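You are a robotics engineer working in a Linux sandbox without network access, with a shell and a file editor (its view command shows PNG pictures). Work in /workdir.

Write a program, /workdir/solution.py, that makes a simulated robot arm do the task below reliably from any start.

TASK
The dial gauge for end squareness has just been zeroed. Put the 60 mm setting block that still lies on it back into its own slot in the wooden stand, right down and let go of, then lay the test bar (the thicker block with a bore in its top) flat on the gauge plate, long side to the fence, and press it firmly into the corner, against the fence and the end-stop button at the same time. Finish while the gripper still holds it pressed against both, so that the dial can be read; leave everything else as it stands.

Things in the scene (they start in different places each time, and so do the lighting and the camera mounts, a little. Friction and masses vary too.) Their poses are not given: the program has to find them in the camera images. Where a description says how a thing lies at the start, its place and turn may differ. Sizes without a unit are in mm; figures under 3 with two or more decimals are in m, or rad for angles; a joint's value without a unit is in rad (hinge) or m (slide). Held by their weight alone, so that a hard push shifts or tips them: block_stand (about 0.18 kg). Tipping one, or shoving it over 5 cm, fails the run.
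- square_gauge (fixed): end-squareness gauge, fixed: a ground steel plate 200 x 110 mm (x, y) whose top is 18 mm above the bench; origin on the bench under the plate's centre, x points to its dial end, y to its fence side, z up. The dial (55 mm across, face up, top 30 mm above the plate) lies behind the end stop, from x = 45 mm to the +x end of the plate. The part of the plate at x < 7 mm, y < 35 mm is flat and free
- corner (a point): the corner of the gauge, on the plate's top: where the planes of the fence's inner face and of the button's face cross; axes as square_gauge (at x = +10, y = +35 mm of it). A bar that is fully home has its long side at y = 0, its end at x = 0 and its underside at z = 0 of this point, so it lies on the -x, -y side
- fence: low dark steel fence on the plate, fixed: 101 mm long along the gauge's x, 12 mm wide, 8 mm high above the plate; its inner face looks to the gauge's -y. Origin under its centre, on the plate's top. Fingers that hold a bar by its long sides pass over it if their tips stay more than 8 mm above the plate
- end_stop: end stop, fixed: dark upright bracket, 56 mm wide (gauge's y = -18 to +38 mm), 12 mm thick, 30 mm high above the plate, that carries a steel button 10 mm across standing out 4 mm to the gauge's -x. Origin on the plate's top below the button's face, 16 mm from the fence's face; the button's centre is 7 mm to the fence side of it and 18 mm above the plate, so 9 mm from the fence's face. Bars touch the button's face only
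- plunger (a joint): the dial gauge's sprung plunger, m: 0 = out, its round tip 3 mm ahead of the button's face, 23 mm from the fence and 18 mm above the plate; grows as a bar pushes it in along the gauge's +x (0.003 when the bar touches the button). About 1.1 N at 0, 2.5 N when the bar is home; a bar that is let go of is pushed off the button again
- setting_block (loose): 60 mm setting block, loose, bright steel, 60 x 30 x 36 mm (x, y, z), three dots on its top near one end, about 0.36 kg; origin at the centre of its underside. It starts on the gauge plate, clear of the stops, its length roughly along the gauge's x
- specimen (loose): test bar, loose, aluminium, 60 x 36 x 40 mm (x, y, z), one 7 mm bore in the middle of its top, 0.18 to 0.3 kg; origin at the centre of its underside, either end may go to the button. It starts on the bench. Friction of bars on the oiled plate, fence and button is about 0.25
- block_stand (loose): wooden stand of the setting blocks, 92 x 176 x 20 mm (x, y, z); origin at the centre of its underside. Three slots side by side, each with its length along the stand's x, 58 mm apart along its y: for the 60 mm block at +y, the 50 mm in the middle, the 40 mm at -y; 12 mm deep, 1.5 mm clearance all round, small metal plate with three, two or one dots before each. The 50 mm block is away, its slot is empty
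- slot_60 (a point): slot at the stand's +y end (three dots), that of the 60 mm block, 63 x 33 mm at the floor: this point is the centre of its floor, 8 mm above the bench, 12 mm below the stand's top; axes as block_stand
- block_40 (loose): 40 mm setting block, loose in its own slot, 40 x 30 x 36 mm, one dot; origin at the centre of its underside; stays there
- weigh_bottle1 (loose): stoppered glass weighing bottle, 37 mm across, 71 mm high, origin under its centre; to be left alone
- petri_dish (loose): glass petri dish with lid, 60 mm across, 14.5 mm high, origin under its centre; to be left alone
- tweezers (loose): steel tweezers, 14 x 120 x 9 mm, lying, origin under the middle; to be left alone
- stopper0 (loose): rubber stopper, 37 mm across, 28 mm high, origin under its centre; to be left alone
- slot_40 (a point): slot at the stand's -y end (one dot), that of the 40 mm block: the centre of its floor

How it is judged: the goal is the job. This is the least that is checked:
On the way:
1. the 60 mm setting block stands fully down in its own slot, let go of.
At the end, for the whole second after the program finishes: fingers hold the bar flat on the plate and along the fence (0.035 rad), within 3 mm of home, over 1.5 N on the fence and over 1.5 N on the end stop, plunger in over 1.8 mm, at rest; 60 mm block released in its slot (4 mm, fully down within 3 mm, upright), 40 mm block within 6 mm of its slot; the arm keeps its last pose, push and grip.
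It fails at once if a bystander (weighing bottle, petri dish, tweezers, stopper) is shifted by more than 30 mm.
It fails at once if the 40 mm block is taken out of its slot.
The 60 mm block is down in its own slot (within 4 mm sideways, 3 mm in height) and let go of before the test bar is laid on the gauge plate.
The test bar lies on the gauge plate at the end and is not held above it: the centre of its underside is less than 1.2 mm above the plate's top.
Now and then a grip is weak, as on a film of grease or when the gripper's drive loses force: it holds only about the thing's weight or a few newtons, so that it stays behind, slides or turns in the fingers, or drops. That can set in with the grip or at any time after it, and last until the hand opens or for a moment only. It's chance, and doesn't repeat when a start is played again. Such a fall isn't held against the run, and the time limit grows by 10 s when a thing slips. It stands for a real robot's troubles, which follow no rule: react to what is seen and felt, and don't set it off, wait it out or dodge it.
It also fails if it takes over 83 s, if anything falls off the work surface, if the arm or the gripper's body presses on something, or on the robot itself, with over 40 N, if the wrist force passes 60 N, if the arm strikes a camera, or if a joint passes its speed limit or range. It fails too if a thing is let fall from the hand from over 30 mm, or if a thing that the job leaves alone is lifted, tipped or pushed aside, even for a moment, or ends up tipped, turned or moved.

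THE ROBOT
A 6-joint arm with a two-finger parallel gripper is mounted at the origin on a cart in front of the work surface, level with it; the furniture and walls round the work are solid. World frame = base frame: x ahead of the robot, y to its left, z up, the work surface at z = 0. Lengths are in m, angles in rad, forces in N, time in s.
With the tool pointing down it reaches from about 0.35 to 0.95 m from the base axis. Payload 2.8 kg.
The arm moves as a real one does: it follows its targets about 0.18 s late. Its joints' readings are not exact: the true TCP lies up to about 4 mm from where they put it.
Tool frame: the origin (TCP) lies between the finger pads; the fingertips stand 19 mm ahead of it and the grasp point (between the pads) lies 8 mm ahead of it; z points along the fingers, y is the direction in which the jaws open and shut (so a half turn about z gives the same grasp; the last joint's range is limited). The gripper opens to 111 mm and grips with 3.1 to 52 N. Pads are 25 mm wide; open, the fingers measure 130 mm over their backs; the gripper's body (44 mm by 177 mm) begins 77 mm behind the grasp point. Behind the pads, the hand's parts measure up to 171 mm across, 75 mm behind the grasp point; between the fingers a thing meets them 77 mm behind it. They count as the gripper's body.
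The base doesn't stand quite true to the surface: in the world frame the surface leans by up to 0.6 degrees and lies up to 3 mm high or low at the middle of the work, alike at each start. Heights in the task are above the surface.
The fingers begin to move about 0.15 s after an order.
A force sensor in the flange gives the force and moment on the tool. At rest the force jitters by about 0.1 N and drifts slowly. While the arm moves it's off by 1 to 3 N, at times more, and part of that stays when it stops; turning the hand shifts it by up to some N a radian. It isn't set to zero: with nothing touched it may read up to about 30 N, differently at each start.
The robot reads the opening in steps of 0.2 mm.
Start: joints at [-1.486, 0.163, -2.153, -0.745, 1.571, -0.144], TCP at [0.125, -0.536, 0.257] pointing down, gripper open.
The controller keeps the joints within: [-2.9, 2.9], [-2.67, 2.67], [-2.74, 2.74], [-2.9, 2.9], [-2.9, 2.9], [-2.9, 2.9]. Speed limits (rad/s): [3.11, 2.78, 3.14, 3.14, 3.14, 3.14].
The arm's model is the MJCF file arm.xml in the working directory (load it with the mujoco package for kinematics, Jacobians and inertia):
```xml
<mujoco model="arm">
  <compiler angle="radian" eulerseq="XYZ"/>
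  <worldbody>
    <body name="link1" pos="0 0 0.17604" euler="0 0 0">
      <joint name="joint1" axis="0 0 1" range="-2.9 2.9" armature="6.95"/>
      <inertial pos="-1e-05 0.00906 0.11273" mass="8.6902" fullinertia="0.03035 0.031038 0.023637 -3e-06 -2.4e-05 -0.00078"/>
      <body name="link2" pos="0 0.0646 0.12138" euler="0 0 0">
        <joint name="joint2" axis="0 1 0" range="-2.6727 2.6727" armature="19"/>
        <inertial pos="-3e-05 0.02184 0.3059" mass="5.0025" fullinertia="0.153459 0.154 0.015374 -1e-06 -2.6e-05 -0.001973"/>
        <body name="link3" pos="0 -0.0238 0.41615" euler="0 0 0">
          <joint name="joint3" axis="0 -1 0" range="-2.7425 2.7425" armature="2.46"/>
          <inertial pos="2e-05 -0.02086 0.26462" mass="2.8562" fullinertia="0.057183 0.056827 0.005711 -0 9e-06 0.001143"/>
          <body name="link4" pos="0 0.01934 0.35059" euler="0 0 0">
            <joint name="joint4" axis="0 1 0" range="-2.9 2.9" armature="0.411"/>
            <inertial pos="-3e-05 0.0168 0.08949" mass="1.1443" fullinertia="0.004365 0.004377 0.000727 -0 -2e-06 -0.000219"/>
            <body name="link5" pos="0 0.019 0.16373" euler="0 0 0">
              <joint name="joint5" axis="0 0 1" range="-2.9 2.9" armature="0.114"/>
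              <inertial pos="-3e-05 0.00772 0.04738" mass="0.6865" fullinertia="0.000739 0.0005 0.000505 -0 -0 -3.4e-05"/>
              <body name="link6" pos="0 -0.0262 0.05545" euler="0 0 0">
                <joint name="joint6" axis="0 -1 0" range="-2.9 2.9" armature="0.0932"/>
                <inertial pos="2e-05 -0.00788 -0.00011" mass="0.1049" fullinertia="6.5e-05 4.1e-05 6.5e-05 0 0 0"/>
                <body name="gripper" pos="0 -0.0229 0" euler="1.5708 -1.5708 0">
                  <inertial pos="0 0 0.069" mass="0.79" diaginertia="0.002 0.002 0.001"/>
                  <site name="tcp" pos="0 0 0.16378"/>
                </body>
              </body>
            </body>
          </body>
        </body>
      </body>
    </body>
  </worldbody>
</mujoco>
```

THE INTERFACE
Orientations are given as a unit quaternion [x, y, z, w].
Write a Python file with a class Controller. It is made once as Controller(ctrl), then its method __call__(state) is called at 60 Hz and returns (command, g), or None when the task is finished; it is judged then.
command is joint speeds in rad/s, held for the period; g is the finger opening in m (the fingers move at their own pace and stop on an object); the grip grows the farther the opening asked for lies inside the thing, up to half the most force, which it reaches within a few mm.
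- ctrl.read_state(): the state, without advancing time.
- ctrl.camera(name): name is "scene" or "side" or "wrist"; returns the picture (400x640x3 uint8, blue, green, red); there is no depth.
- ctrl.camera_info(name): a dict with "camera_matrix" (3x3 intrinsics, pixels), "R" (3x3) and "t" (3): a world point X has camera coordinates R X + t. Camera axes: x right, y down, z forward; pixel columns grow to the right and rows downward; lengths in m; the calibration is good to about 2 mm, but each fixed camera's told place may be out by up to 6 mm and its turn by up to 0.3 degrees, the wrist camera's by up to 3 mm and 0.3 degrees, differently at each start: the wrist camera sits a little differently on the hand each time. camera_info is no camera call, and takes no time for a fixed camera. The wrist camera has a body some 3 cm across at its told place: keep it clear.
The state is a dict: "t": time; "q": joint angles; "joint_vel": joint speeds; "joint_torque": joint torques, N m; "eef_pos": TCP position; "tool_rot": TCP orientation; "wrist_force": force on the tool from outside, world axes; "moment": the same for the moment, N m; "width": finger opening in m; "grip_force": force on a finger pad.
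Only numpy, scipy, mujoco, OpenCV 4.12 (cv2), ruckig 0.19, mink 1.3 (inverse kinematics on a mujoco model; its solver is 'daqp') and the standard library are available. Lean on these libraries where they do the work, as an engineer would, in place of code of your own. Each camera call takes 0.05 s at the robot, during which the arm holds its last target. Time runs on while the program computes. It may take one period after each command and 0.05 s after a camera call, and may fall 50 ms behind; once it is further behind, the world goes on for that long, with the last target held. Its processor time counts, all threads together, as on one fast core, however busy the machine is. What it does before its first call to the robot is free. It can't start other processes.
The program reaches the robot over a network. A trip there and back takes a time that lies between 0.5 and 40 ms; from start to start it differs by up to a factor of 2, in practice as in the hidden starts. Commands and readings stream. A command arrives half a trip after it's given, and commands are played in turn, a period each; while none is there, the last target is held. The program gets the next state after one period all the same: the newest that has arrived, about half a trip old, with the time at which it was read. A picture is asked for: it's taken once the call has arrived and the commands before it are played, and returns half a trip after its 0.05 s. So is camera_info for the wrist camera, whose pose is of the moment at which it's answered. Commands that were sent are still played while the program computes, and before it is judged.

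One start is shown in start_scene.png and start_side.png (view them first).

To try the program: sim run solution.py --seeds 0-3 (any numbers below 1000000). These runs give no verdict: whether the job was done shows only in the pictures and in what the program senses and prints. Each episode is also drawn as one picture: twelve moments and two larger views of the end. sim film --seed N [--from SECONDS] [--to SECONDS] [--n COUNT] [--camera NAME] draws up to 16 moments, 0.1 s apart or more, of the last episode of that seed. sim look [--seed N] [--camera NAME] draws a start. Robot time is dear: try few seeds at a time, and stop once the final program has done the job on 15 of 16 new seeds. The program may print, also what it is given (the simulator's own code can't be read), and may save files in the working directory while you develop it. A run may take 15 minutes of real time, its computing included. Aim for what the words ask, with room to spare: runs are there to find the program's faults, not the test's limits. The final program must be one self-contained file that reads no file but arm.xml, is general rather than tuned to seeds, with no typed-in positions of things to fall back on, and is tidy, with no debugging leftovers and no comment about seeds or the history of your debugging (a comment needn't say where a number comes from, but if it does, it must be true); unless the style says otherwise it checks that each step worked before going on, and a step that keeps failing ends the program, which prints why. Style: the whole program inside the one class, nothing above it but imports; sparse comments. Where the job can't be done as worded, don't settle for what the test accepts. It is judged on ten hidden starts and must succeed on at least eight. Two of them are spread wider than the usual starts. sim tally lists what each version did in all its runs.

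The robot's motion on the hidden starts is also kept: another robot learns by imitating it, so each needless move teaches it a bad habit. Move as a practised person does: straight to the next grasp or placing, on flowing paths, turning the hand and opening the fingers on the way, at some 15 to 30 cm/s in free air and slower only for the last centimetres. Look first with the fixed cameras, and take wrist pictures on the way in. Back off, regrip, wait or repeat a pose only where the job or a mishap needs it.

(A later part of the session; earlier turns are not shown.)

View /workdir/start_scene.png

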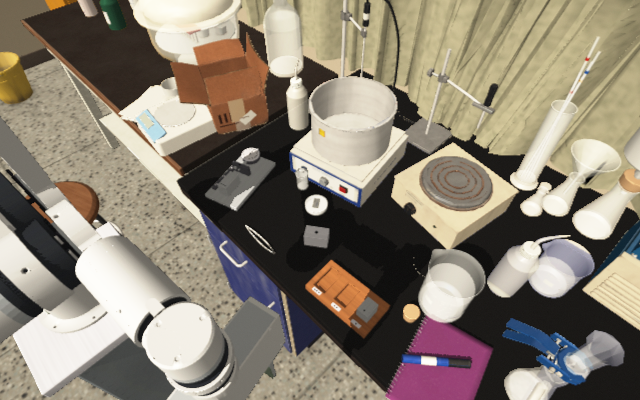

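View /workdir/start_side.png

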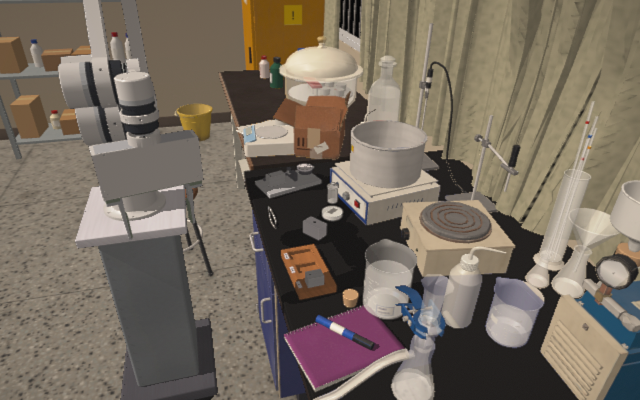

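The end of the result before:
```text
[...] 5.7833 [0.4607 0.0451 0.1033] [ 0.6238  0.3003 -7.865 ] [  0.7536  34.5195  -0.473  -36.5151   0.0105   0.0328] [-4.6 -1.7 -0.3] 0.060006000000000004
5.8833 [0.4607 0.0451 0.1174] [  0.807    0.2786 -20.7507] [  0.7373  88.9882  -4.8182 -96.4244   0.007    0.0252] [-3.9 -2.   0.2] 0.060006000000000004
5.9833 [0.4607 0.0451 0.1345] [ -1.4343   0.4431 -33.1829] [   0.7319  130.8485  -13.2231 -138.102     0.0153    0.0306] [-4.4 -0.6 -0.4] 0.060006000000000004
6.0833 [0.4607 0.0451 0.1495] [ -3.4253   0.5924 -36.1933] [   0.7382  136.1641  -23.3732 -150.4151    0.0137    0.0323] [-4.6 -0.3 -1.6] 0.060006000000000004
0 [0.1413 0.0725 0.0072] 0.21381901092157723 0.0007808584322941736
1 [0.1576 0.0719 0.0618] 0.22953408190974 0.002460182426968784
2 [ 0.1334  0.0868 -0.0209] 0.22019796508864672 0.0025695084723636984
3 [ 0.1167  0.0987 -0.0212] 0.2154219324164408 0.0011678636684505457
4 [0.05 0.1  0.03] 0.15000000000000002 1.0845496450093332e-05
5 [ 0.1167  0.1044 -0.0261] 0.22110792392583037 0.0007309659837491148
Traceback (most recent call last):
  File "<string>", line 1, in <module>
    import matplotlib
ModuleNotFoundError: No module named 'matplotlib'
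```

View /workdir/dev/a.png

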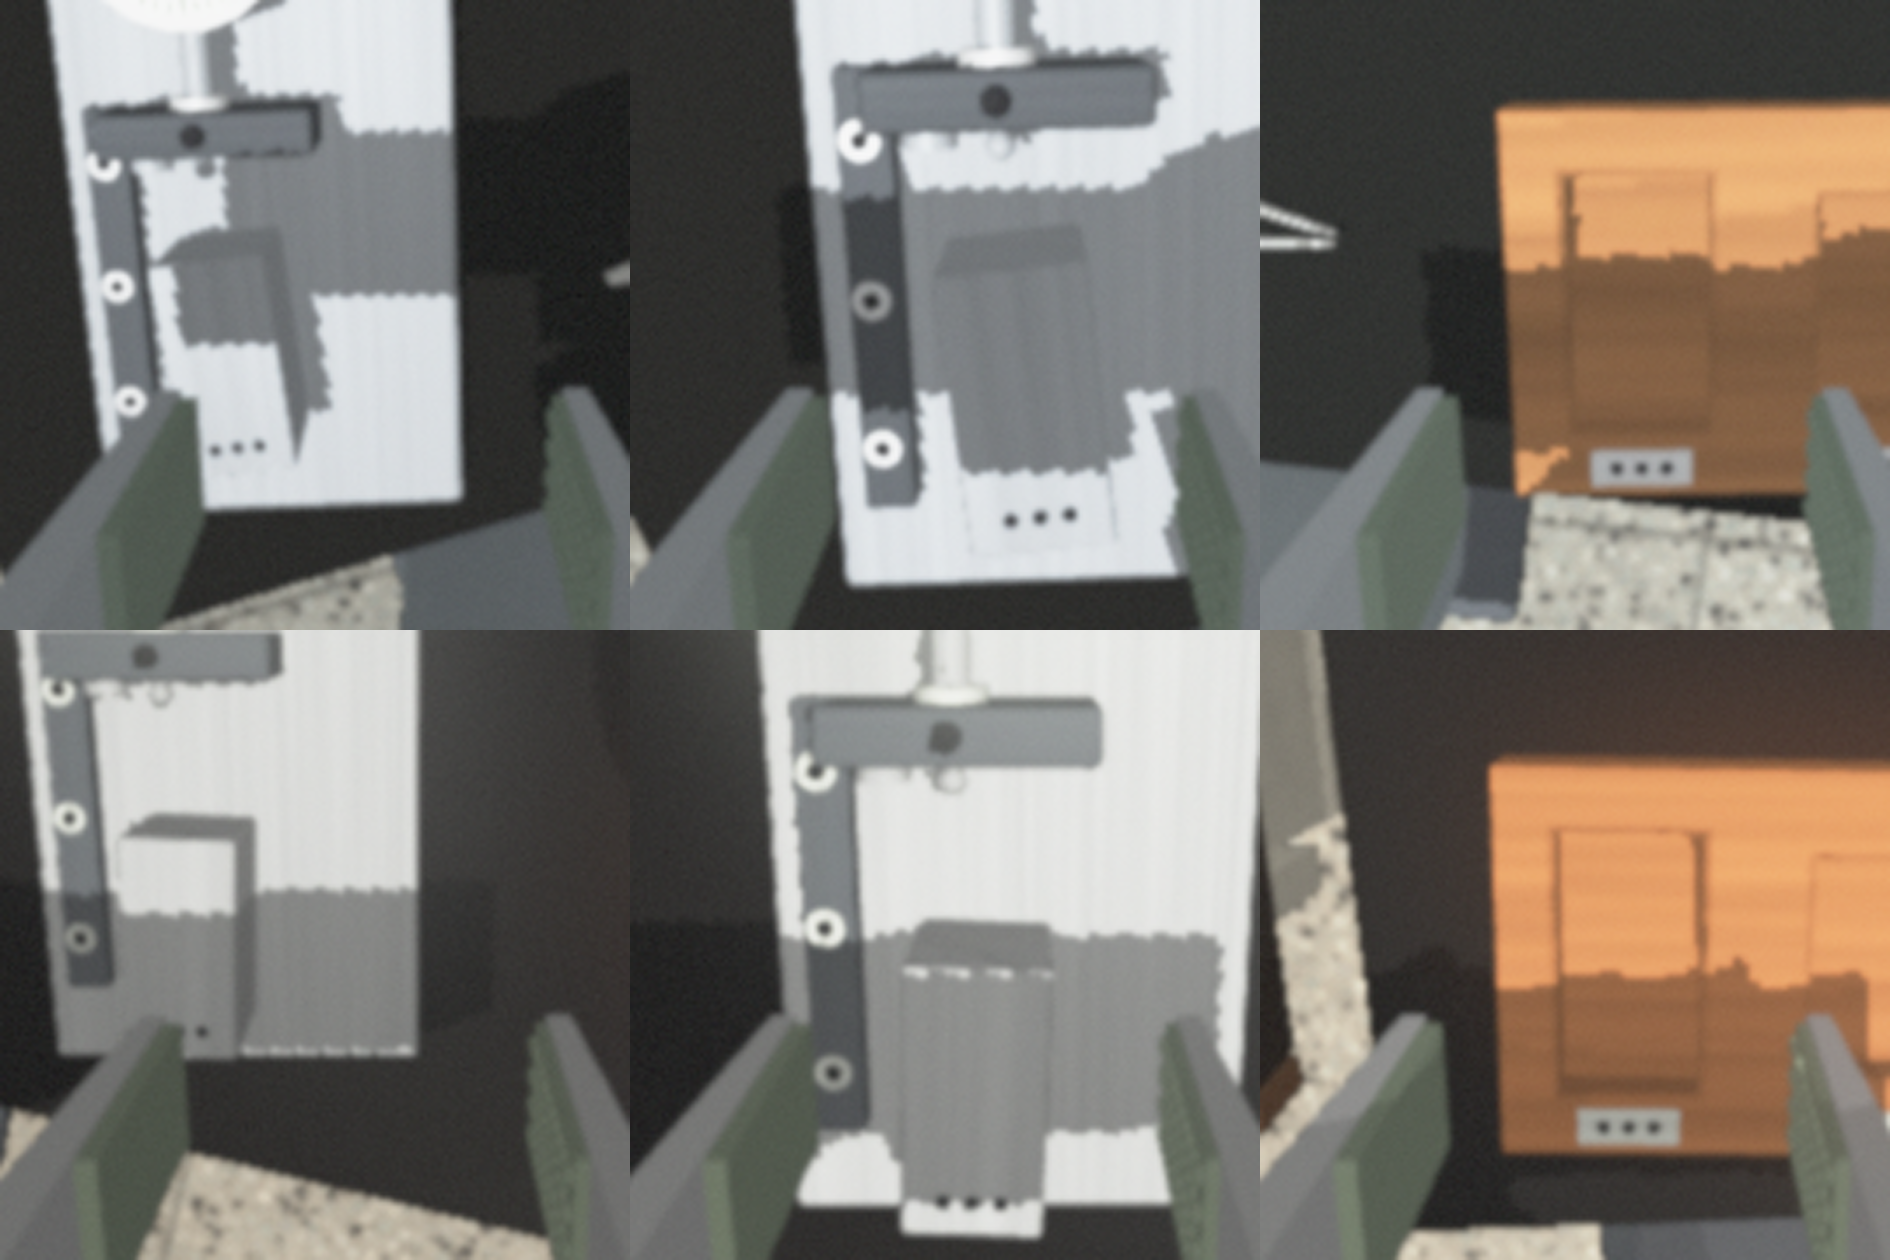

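```bash
cd /workdir; cat > dev/vis.py <<'E'
import itertools
from types import SimpleNamespace

import cv2
import mink
import mujoco
import numpy as np
from ruckig import InputParameter, OutputParameter, Ruckig, Synchronization
from scipy.interpolate import CubicHermiteSpline
from scipy.spatial.transform import Rotation


class Controller:
    # ---- geometry

    @staticmethod
    def pose(x=0.0, y=0.0, z=0.0, yaw=0.0):
        c, s = np.cos(yaw), np.sin(yaw)
        return np.array([[c, -s, 0, x], [s, c, 0, y], [0, 0, 1, z], [0, 0, 0, 1]], float)

    @staticmethod
    def yaw(T):
        return np.arctan2(T[1, 0], T[0, 0])

    @staticmethod
    def apply(T, points):
        return points @ T[:3, :3].T + T[:3, 3]

    @staticmethod
    def shape(boxes, discs=(), spacing=4.0):
        """Edge samples of boxes (corner, corner, tone) and of level discs (centre, radius, tone), given in mm.

        Tone is +1 for a part brighter than what lies round it, -1 for a darker one, 0 if unknown.
        """
        rows, axes = [], np.eye(3)
        for lo, hi, tone in boxes:
            mid, half = np.add(lo, hi) / 2, np.subtract(hi, lo) / 2
            for k, sa, sb in itertools.product(range(3), (-1, 1), (-1, 1)):
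                a, b = sa * axes[(k + 1) % 3], sb * axes[(k + 2) % 3]
                for s in np.linspace(2.5 - half[k], half[k] - 2.5, max(2, int(2 * half[k] / spacing))):
                    rows.append([*(mid + (a + b) * half + s * axes[k]), *axes[k], *a, *b, *(2 * half), tone, 0])
        for centre, radius, tone in discs:
            for angle in np.linspace(0, 2 * np.pi, max(8, int(6 * radius / spacing)), endpoint=False):
                out = np.array([np.cos(angle), np.sin(angle), 0])
                rows.append([*(centre + radius * out), -out[1], out[0], 0, *axes[2], *out, 0, 0, 0, tone, 1])
        rows = np.array(rows)
        return SimpleNamespace(points=rows[:, :3] / 1000, along=rows[:, 3:6], face_a=rows[:, 6:9], face_b=rows[:, 9:12],
                               size=rows[:, 12:15] / 1000, tone=rows[:, 15], flat=rows[:, 16] > 0,
                               boxes=np.array([box[:2] for box in boxes]) / 1000)

    def make_shapes(self):
        self.gauge_shape = self.shape(
            [((-100, -55, 0), (100, 55, 18), 1), ((-75, 35, 18), (26, 47, 26), -1), ((14, -18, 18), (26, 38, 48), -1)],
            [((72.5, 12, 48), 27.5, 1)], spacing=6)
        self.stand_shape = self.shape([((-46, -88, 0), (46, 88, 20), 1), ((-20, -73, 8), (20, -43, 44), 0)], spacing=5)
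        self.block_shape = self.shape([((-30, -15, 0), (30, 15, 36), 0)], [((-23, y, 36), 1.5, -1) for y in (-6, 0, 6)], spacing=3)
        self.bar_shape = self.shape([((-30, -18, 0), (30, 18, 40), 1)], [((0, 0, 40), 3.5, -1)], spacing=3)

    # ---- vision

    def make_view(self, image, K, world_to_camera, blockers=()):
        image = image.astype(np.float32)
        grey = cv2.transform(image, np.full((1, 3), 1 / 3))
        smooth = cv2.GaussianBlur(cv2.log(grey + 25), (0, 0), 0.7)
        slope = cv2.merge([cv2.Sobel(smooth, -1, 1, 0, scale=1 / 8), cv2.Sobel(smooth, -1, 0, 1, scale=1 / 8)])
        return SimpleNamespace(image=image, grey=grey, slope=slope, P=K @ world_to_camera[:3], focal=K[0, 0],
                               eye=np.linalg.inv(world_to_camera)[:3, 3], blockers=list(blockers))

    @staticmethod
    def project(view, points):
        h = points @ view.P[:, :3].T + view.P[:, 3]
        uv = h[:, :2] / h[:, 2:]
        jacobian = (view.P[None, :2, :3] - uv[:, :, None] * view.P[2, :3]) / h[:, 2, None, None]
        return uv, jacobian

    def hidden(self, points, eye, T, boxes):
        inverse = np.linalg.inv(T)
        points = self.apply(inverse, points)
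        ray = self.apply(inverse, eye) - points + 1e-9
        cuts = (boxes[:, :, None] - points) / ray
        return (np.maximum(cuts.min(1).max(2), 0.002) < np.minimum(cuts.max(1).min(2), 1)).any(0)

    def outline(self, shape, T, view, others=()):
        """The edge samples that the view shows, with their pixels, outward normals and expected contrast."""
        sight = self.apply(np.linalg.inv(T), view.eye) - shape.points
        reach = np.linalg.norm(sight, axis=1)
        a, b = (sight * shape.face_a).sum(1) / reach, (sight * shape.face_b).sum(1) / reach
        width_a = a * np.abs(shape.face_b * shape.size).sum(1) * view.focal / reach
        width_b = b * np.abs(shape.face_a * shape.size).sum(1) * view.focal / reach
        keep = np.flatnonzero(np.where(shape.flat, a > 0, np.maximum(width_a, width_b) > 2.5))
        points = self.apply(T, shape.points[keep])
        uv, jacobian = self.project(view, points)
        seen = (uv > 4).all(1) & (uv < np.array(view.grey.shape[::-1]) - 5).all(1)
        for frame, boxes in [(T, shape.boxes), *others, *view.blockers]:
            seen &= ~self.hidden(points, view.eye, frame, boxes)
        keep, points, uv, jacobian = keep[seen], points[seen], uv[seen], jacobian[seen]
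        tangent = np.einsum('nij,nj->ni', jacobian, shape.along[keep] @ T[:3, :3].T)
        normal = tangent[:, ::-1] * [1, -1] / (np.linalg.norm(tangent, axis=1, keepdims=True) + 1e-9)
        outward = np.where((shape.flat | (a > b))[keep, None], shape.face_b[keep], shape.face_a[keep])
        normal *= np.sign(np.einsum('ni,nij,nj->n', normal, jacobian, outward @ T[:3, :3].T))[:, None]
        tone = np.where(shape.flat | (np.minimum(width_a, width_b) < 2.5), shape.tone, 0)[keep]
        return SimpleNamespace(points=points, uv=uv, normal=normal, jacobian=jacobian, tone=tone, index=keep)

    @staticmethod
    def sample(image, uv):
        return cv2.remap(image, uv.astype(np.float32), None, cv2.INTER_LINEAR, borderMode=cv2.BORDER_REPLICATE)

    def support(self, view, edges, shifts=np.zeros((1, 3))):
        """How well the picture bears out the edges, 0 to 1, for each shift of the thing."""
        if len(edges.uv) < 12:
            return np.zeros(len(shifts))
        jacobian, normal = edges.jacobian.astype(np.float32), edges.normal.astype(np.float32)
        moved = (shifts.astype(np.float32) @ jacobian.reshape(-1, 3).T).reshape(len(shifts), -1, 2)
        slope = self.sample(view.slope, moved + edges.uv.astype(np.float32))
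        across = slope[..., 0] * normal[:, 0] + slope[..., 1] * normal[:, 1]
        along = slope[..., 0] * normal[:, 1] - slope[..., 1] * normal[:, 0]
        signed = np.where(edges.tone == 0, np.abs(across), -edges.tone.astype(np.float32) * across)
        strength = np.maximum(signed - np.abs(along), 0)
        return (strength / (strength + 0.025)).mean(1)

    def search(self, shape, T, views, span, step, turns, others=()):
        """Best place on a grid round T. Views come as (view, shift of the world as that view sees it)."""
        xs, ys = (np.arange(-s, s + step / 2, step) for s in np.broadcast_to(span, 2))
        shifts = np.array(list(itertools.product(xs, ys)))
        shifts = np.c_[shifts @ T[:2, :2].T, np.zeros(len(shifts))]
        best = (-1.0, T)
        for turn in turns:
            turned = self.pose(*T[:3, 3], turn) @ self.pose(*-T[:3, 3]) @ T
            score = np.mean([self.support(view, self.outline(shape, turned, view, others), shifts) for view in views], 0)
            if score.max() > best[0]:
                best = (score.max(), self.pose(*shifts[score.argmax()]) @ turned)
            yield
        return best

    def fit(self, shape, T, views, sigma, others=(), reaches=(4, 3, 2, 2), prior=None):
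        """Gauss-Newton fit of the edges; sigma is the doubt in the prior pose (x, y, z, then turns about them)."""
        prior = T if prior is None else prior
        stiffness = np.diag(1 / np.square(sigma))
        for reach in reaches:
            rows, gaps, weights = [np.zeros((0, 6))], [[]], [[]]
            for view in views:
                edges = self.outline(shape, T, view, others)
                if not len(edges.uv):
                    continue
                steps = np.arange(-reach - 1.5, reach + 1.6, 0.5)
                line = edges.uv[:, None] + steps[:, None] * edges.normal[:, None]
                side = edges.normal[:, None, ::-1] * [1, -1]
                profile = sum(self.sample(view.grey, line + k * side) for k in (-1, 0, 1)) / 3
                rise = profile[:, 4:] - profile[:, :-4]
                rise = np.where(edges.tone[:, None] == 0, np.abs(rise), -edges.tone[:, None] * rise)
                left, mid, right, steps = rise[:, :-2], rise[:, 1:-1], rise[:, 2:], steps[3:-3]
                merit = np.where((mid >= left) & (mid > right), mid, 0) * np.exp(-(steps / reach) ** 2)
                at = np.arange(len(merit)), merit.argmax(1)
                bend = np.minimum(left[at] - 2 * mid[at] + right[at], -1e-6)
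                gaps.append(steps[at[1]] + 0.25 * np.clip((left[at] - right[at]) / bend, -1, 1))
                weights.append(np.where(merit[at] > 0, mid[at] ** 2 / (mid[at] ** 2 + 12 ** 2), 0))
                pull = np.einsum('ni,nij->nj', edges.normal, edges.jacobian)
                rows.append(np.c_[pull, np.cross(edges.points - T[:3, 3], pull)])
            rows, gaps, weights = map(np.concatenate, (rows, gaps, weights))
            offset = np.r_[T[:3, 3] - prior[:3, 3], Rotation.from_matrix(T[:3, :3] @ prior[:3, :3].T).as_rotvec()]
            change = np.zeros(6)
            for scale in (reach / 2, reach / 4, reach / 4):
                w = weights / (1 + ((gaps - rows @ change) / scale) ** 2) ** 2
                change = np.linalg.solve((rows.T * w) @ rows + stiffness, (rows.T * w) @ gaps - stiffness @ offset)
            T = T.copy()
            T[:3, 3] += change[:3]
            T[:3, :3] = Rotation.from_rotvec(change[3:]).as_matrix() @ T[:3, :3]
            self.dbg = (edges, gaps, w)
            yield
        return np.mean([self.support(view, self.outline(shape, T, view, others))[0] for view in views]), T
E
cat > dev/t1.py <<'E'
import sys;sys.path.insert(0,'dev')
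from vis import *
import pickle,glob,time
np.set_printoptions(precision=2,suppress=True,linewidth=200)
def run(g):
    try:
        while True: next(g)
    except StopIteration as e: return e.value
C=Controller();C.make_shapes()
def tool(st):
    T=np.eye(4);T[:3,:3]=Rotation.from_quat(st['tool_rot']).as_matrix();T[:3,3]=st['eef_pos'];return T
def w2c(i):
    T=np.eye(4);T[:3,:3]=i['R'];T[:3,3]=i['t'];return T
def hand(w):
    h=w/2*1000
    return np.array([[(-15,h-1,-70),(15,h+14,21)],[(-15,-h-14,-70),(15,-h+1,21)],[(-25,-90,-140),(25,90,-66)],[(-22,h,-70),(22,h+40,-50)],[(-22,-h-40,-70),(22,-h,-50)]])/1000
def show(T): return np.r_[T[:3,3]*1000,np.degrees(Rotation.from_matrix(T[:3,:3]).as_euler('xyz'))]
def draw(im,C,shape,T,v,others=(),S=4,col=(0,0,255)):
    e=C.outline(shape,T,v,others)
    for u in e.uv: cv2.circle(im,tuple(((u+.5)*S-.5).round().astype(int)),1,col,-1)
if __name__=='__main__':
  out=[]
  for f in sorted(glob.glob('dev/sv/*')):
    d=pickle.load(open(f,'rb'));print(f)
    for p in d['pics'][3:]:
        n=p['tag'].split('_')[0];sh=getattr(C,n+'_shape');x,y,a=d['T'][n]
        if y>.25: continue
        if 'mount' not in d: d['mount']=w2c(d['pics'][2]['info'])@tool(d['pics'][2]['c'])
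        m=np.linalg.inv(w2c(p['info'])@tool(p['c']))
        Tt=tool(p['a']);t0=time.time()
        v=C.make_view(p['im'],p['info']['camera_matrix'],d['mount']@np.linalg.inv(Tt),[(Tt,hand(p['a']['width']))])
        s,T=run(C.search(sh,C.pose(x,y,0,a),[v],.016,.002,np.arange(-.09,.1,.03)))
        s2,T=run(C.fit(sh,T,[v],[.02,.02,.005,.01,.01,.1]))
        print(p['tag'].ljust(11),round(s,2),round(s2,2),show(T),'dt',round(p['b']['t']-p['a']['t'],3),(p['b']['eef_pos']-p['a']['eef_pos'])*1000,m[:3,3]*1000,round(time.time()-t0,3))
        if p['tag'].endswith('lo'):
            im=cv2.resize(p['im'],None,fx=3,fy=3,interpolation=cv2.INTER_CUBIC);draw(im,C,sh,T,v,S=3)
            if n=='gauge':
                s,B=run(C.search(C.block_shape,T@C.pose(-.045,0,.018),[v],(.03,.025),.0015,np.arange(-.3,.3,.04)))
                s2,B=run(C.fit(C.block_shape,B,[v],[.02,.02,.0002,.001,.001,.1]));print('   block',s,s2,show(np.linalg.inv(T)@B));draw(im,C,C.block_shape,B,v,S=3,col=(255,0,0))
            out.append(im[0:900,650:1550 if n=='stand' else 1250])
  cv2.imwrite('dev/a.png',np.vstack([np.hstack(out[:3]),np.hstack(out[3:6])]))
E
python dev/t1.py
```

View /workdir/dev/a.png

```text
dev/sv/1799221513689039036.pkl
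gauge_lat   0.73 0.71 [492.74  22.4   -0.29   0.31   0.25 -16.29] dt 0.067 [ 0.17  8.19 -0.2 ] [  75.2     9.06 -142.26] 0.026
gauge_hi    0.75 0.76 [493.21  24.3   -0.76   0.23   0.47 -16.22] dt 0.067 [-0. -0.  0.] [  75.2     9.06 -142.26] 0.02
gauge_down  0.73 0.75 [493.    24.23   1.14   0.24   0.5  -16.23] dt 0.058 [ 0.27 -0.02 -7.93] [  75.2     9.06 -142.26] 0.017
gauge_lo    0.7 0.72 [493.34  23.95  -1.12   0.26   0.54 -16.25] dt 0.067 [-0.17  0.3  -0.02] [  75.2     9.06 -142.26] 0.017
   block 0.39543465 0.44346848 [-41.09   7.55  17.99  -0.04   0.02   4.71]
stand_lat   0.79 0.82 [ 428.03 -318.84   -0.24    0.09    0.07    8.28] dt 0.067 [-1.26  8.8  -2.25] [  75.35    7.81 -142.19] 0.012
stand_hi    0.78 0.81 [ 427.89 -316.46   -2.1     0.09    0.02    8.29] dt 0.067 [-0.03  0.03 -0.02] [  75.2     9.06 -142.26] 0.013
stand_down  0.78 0.8 [ 427.85 -316.59   -0.2     0.04    0.03    8.29] dt 0.067 [-0.02  0.01 -9.52] [  75.2     9.06 -142.26] 0.012
stand_lo    0.72 0.8 [ 427.74 -316.97   -2.58    0.23    0.17    8.27] dt 0.058 [ 0.03  0.05 -0.04] [  75.2     9.06 -142.26] 0.013
bar_lat     0.73 0.76 [ 539.48 -270.07   -1.08    0.11    0.03   -4.67] dt 0.067 [-1.17  9.04 -2.8 ] [  75.2     9.06 -142.26] 0.012
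bar_hi      0.82 0.85 [ 539.72 -268.22   -0.62    0.12   -0.05   -4.67] dt 0.067 [-0.03  0.02 -0.02] [  75.2     9.06 -142.26] 0.01
bar_down    0.82 0.86 [ 539.73 -268.31    1.23    0.11   -0.09   -4.79] dt 0.067 [ -0.26   0.18 -10.27] [  75.17    9.05 -140.76] 0.01
bar_lo      0.8 0.86 [ 539.6  -268.61   -1.64    0.16    0.06   -4.62] dt 0.067 [ 0.01 -0.01  0.01] [  75.2     9.06 -142.26] 0.01
dev/sv/1799221514323651440.pkl
gauge_lat   0.67 0.74 [ 502.06 -435.83   -4.37    0.04    0.14   15.68] dt 0.067 [-0.4   8.85 -1.32] [  74.87   10.24 -142.22] 0.014
gauge_hi    0.68 0.72 [ 502.5  -433.81   -5.16    0.19    0.23   15.73] dt 0.067 [-0.03  0.03 -0.03] [  75.2     9.06 -142.26] 0.013
gauge_down  0.69 0.71 [ 502.63 -433.94   -2.87    0.13    0.19   15.71] dt 0.067 [ -0.25   0.3  -10.57] [  75.2     9.05 -142.26] 0.014
gauge_lo    0.53 0.65 [ 502.62 -433.97   -5.39    0.02    0.18   15.71] dt 0.075 [0.   0.   0.01] [  75.2     9.06 -142.27] 0.015
   block 0.53788567 0.48156637 [-54.73   7.17  17.95   0.01  -0.    -1.76]
stand_lat   0.75 0.78 [437.19  32.6    1.24   0.03   0.04  -2.78] dt 0.075 [-0.92  9.35  0.  ] [  75.2     9.06 -142.26] 0.013
stand_hi    0.77 0.79 [437.23  35.52   0.7    0.21   0.11  -2.8 ] dt 0.075 [-0.   -0.   -0.03] [  75.2     9.06 -142.26] 0.013
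stand_down  0.73 0.79 [437.    35.45   2.63   0.26   0.13  -2.76] dt 0.075 [  0.15   0.   -10.63] [  75.2     9.05 -142.26] 0.013
stand_lo    0.77 0.81 [437.12  35.38   0.18   0.28   0.27  -2.73] dt 0.067 [-0.19  0.22 -0.  ] [  75.2     9.06 -142.26] 0.014
bar_lat     0.85 0.84 [ 440.21 -188.83   -1.13    0.3    -0.19   47.78] dt 0.067 [-1.53  8.72 -2.86] [  75.2     9.06 -142.26] 0.012
bar_hi      0.84 0.86 [ 440.14 -187.27   -1.69    0.04   -0.13   47.91] dt 0.067 [-0.02  0.01 -0.01] [  75.2     9.06 -142.26] 0.013
bar_down    0.82 0.87 [ 440.11 -187.39    0.02    0.01   -0.08   47.99] dt 0.067 [-0.02  0.01 -9.53] [  75.21    9.07 -143.69] 0.011
bar_lo      0.87 0.89 [ 440.29 -187.48   -2.01    0.06    0.11   47.84] dt 0.067 [ 0.05  0.11 -0.04] [  75.16    9.08 -142.31] 0.011
dev/sv/1799221533510414613.pkl
stand_lat   0.78 0.8 [ 478.83 -410.7    -2.96   -0.17    0.18   11.84] dt 0.067 [-1.12  8.53 -2.19] [  75.2     9.05 -142.27] 0.013
stand_hi    0.78 0.81 [ 478.02 -408.59   -4.53    0.03    0.18   12.29] dt 0.067 [-0.04  0.03 -0.03] [  75.2     9.06 -142.27] 0.012
stand_down  0.8 0.81 [ 478.4  -408.72   -2.5     0.01    0.21   12.04] dt 0.067 [ -0.19   0.18 -10.09] [  75.2     9.06 -142.26] 0.012
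stand_lo    0.68 0.81 [ 478.05 -409.04   -5.35    0.52    0.07   12.11] dt 0.075 [0.09 0.11 0.01] [  75.2     9.06 -142.26] 0.013
bar_lat     0.84 0.78 [ 547.21 -255.57   -1.28    0.09   -0.02   48.39] dt 0.075 [-1.42 10.37 -3.53] [  75.2     9.05 -142.26] 0.011
bar_hi      0.87 0.88 [ 546.85 -251.92   -2.92    0.01   -0.2    48.37] dt 0.075 [-0.03  0.02 -0.03] [  75.2     9.05 -142.26] 0.01
bar_down    0.85 0.88 [ 546.86 -252.09   -1.14    0.05   -0.22   48.37] dt 0.067 [ -0.26   0.16 -10.25] [  75.2     9.06 -142.27] 0.01
bar_lo      0.87 0.89 [ 546.79 -252.3    -4.36    0.14   -0.22   48.32] dt 0.067 [ 0.01 -0.    0.01] [  75.2     9.06 -142.26] 0.01
```

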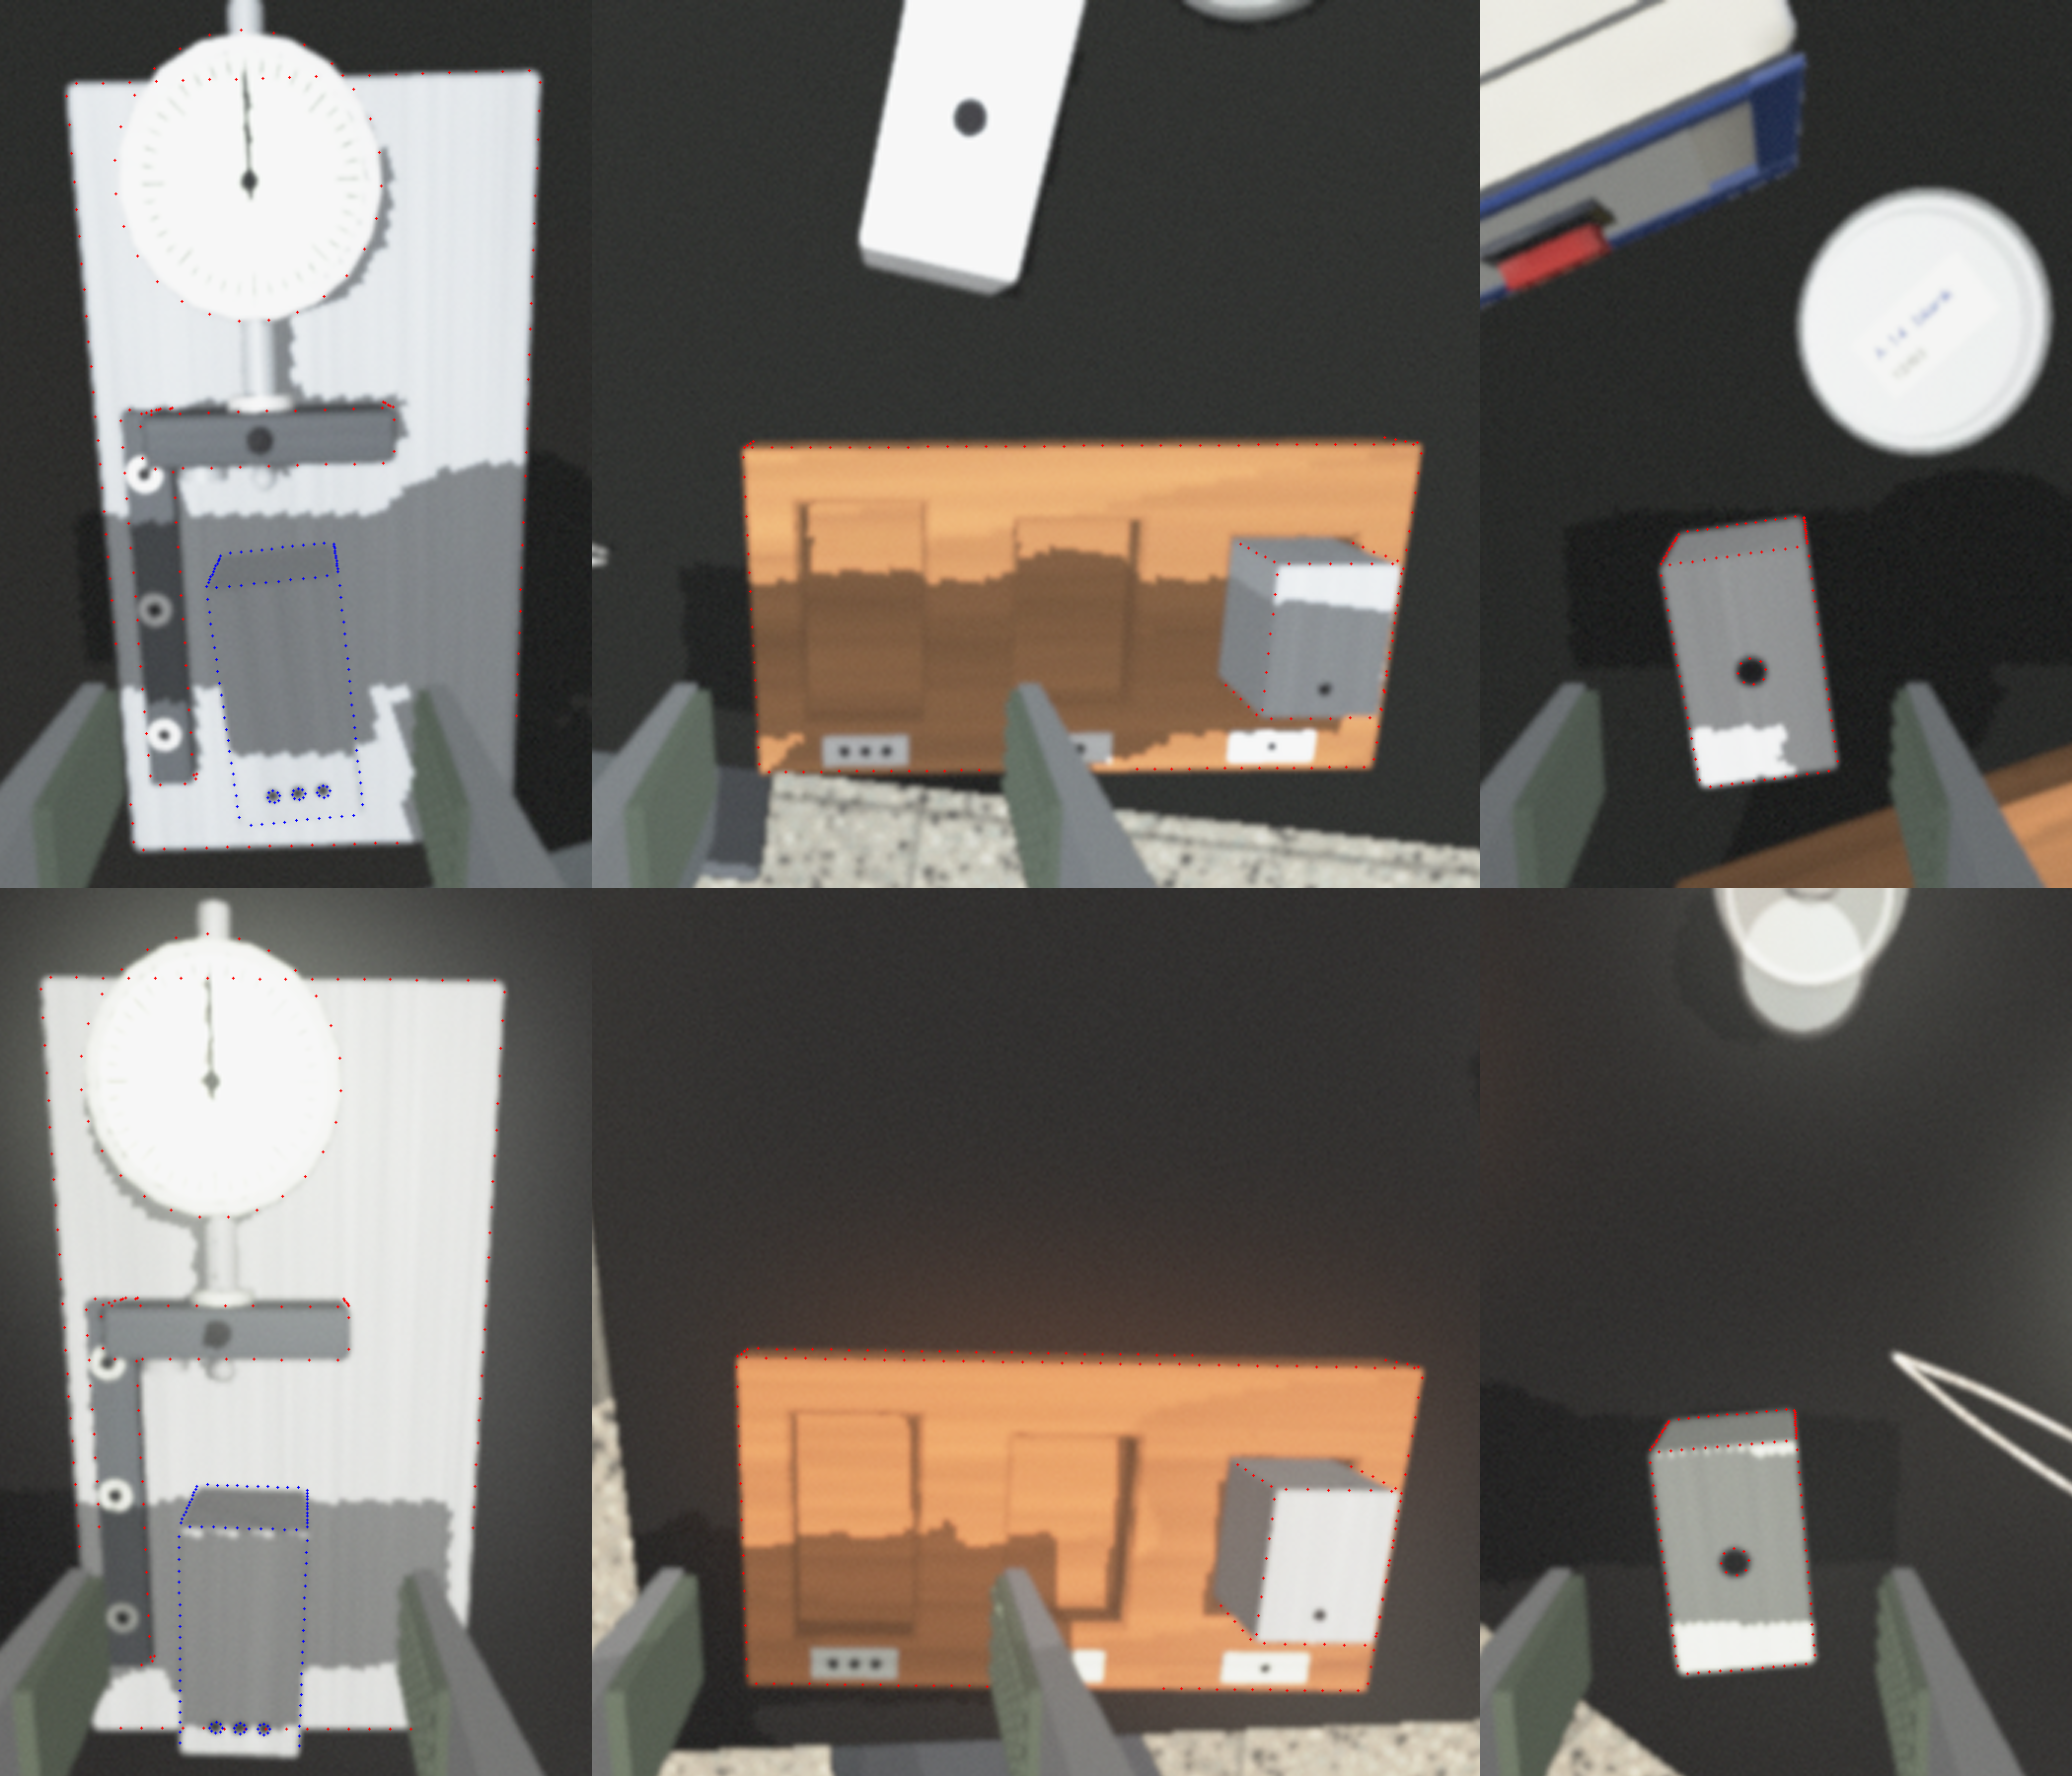

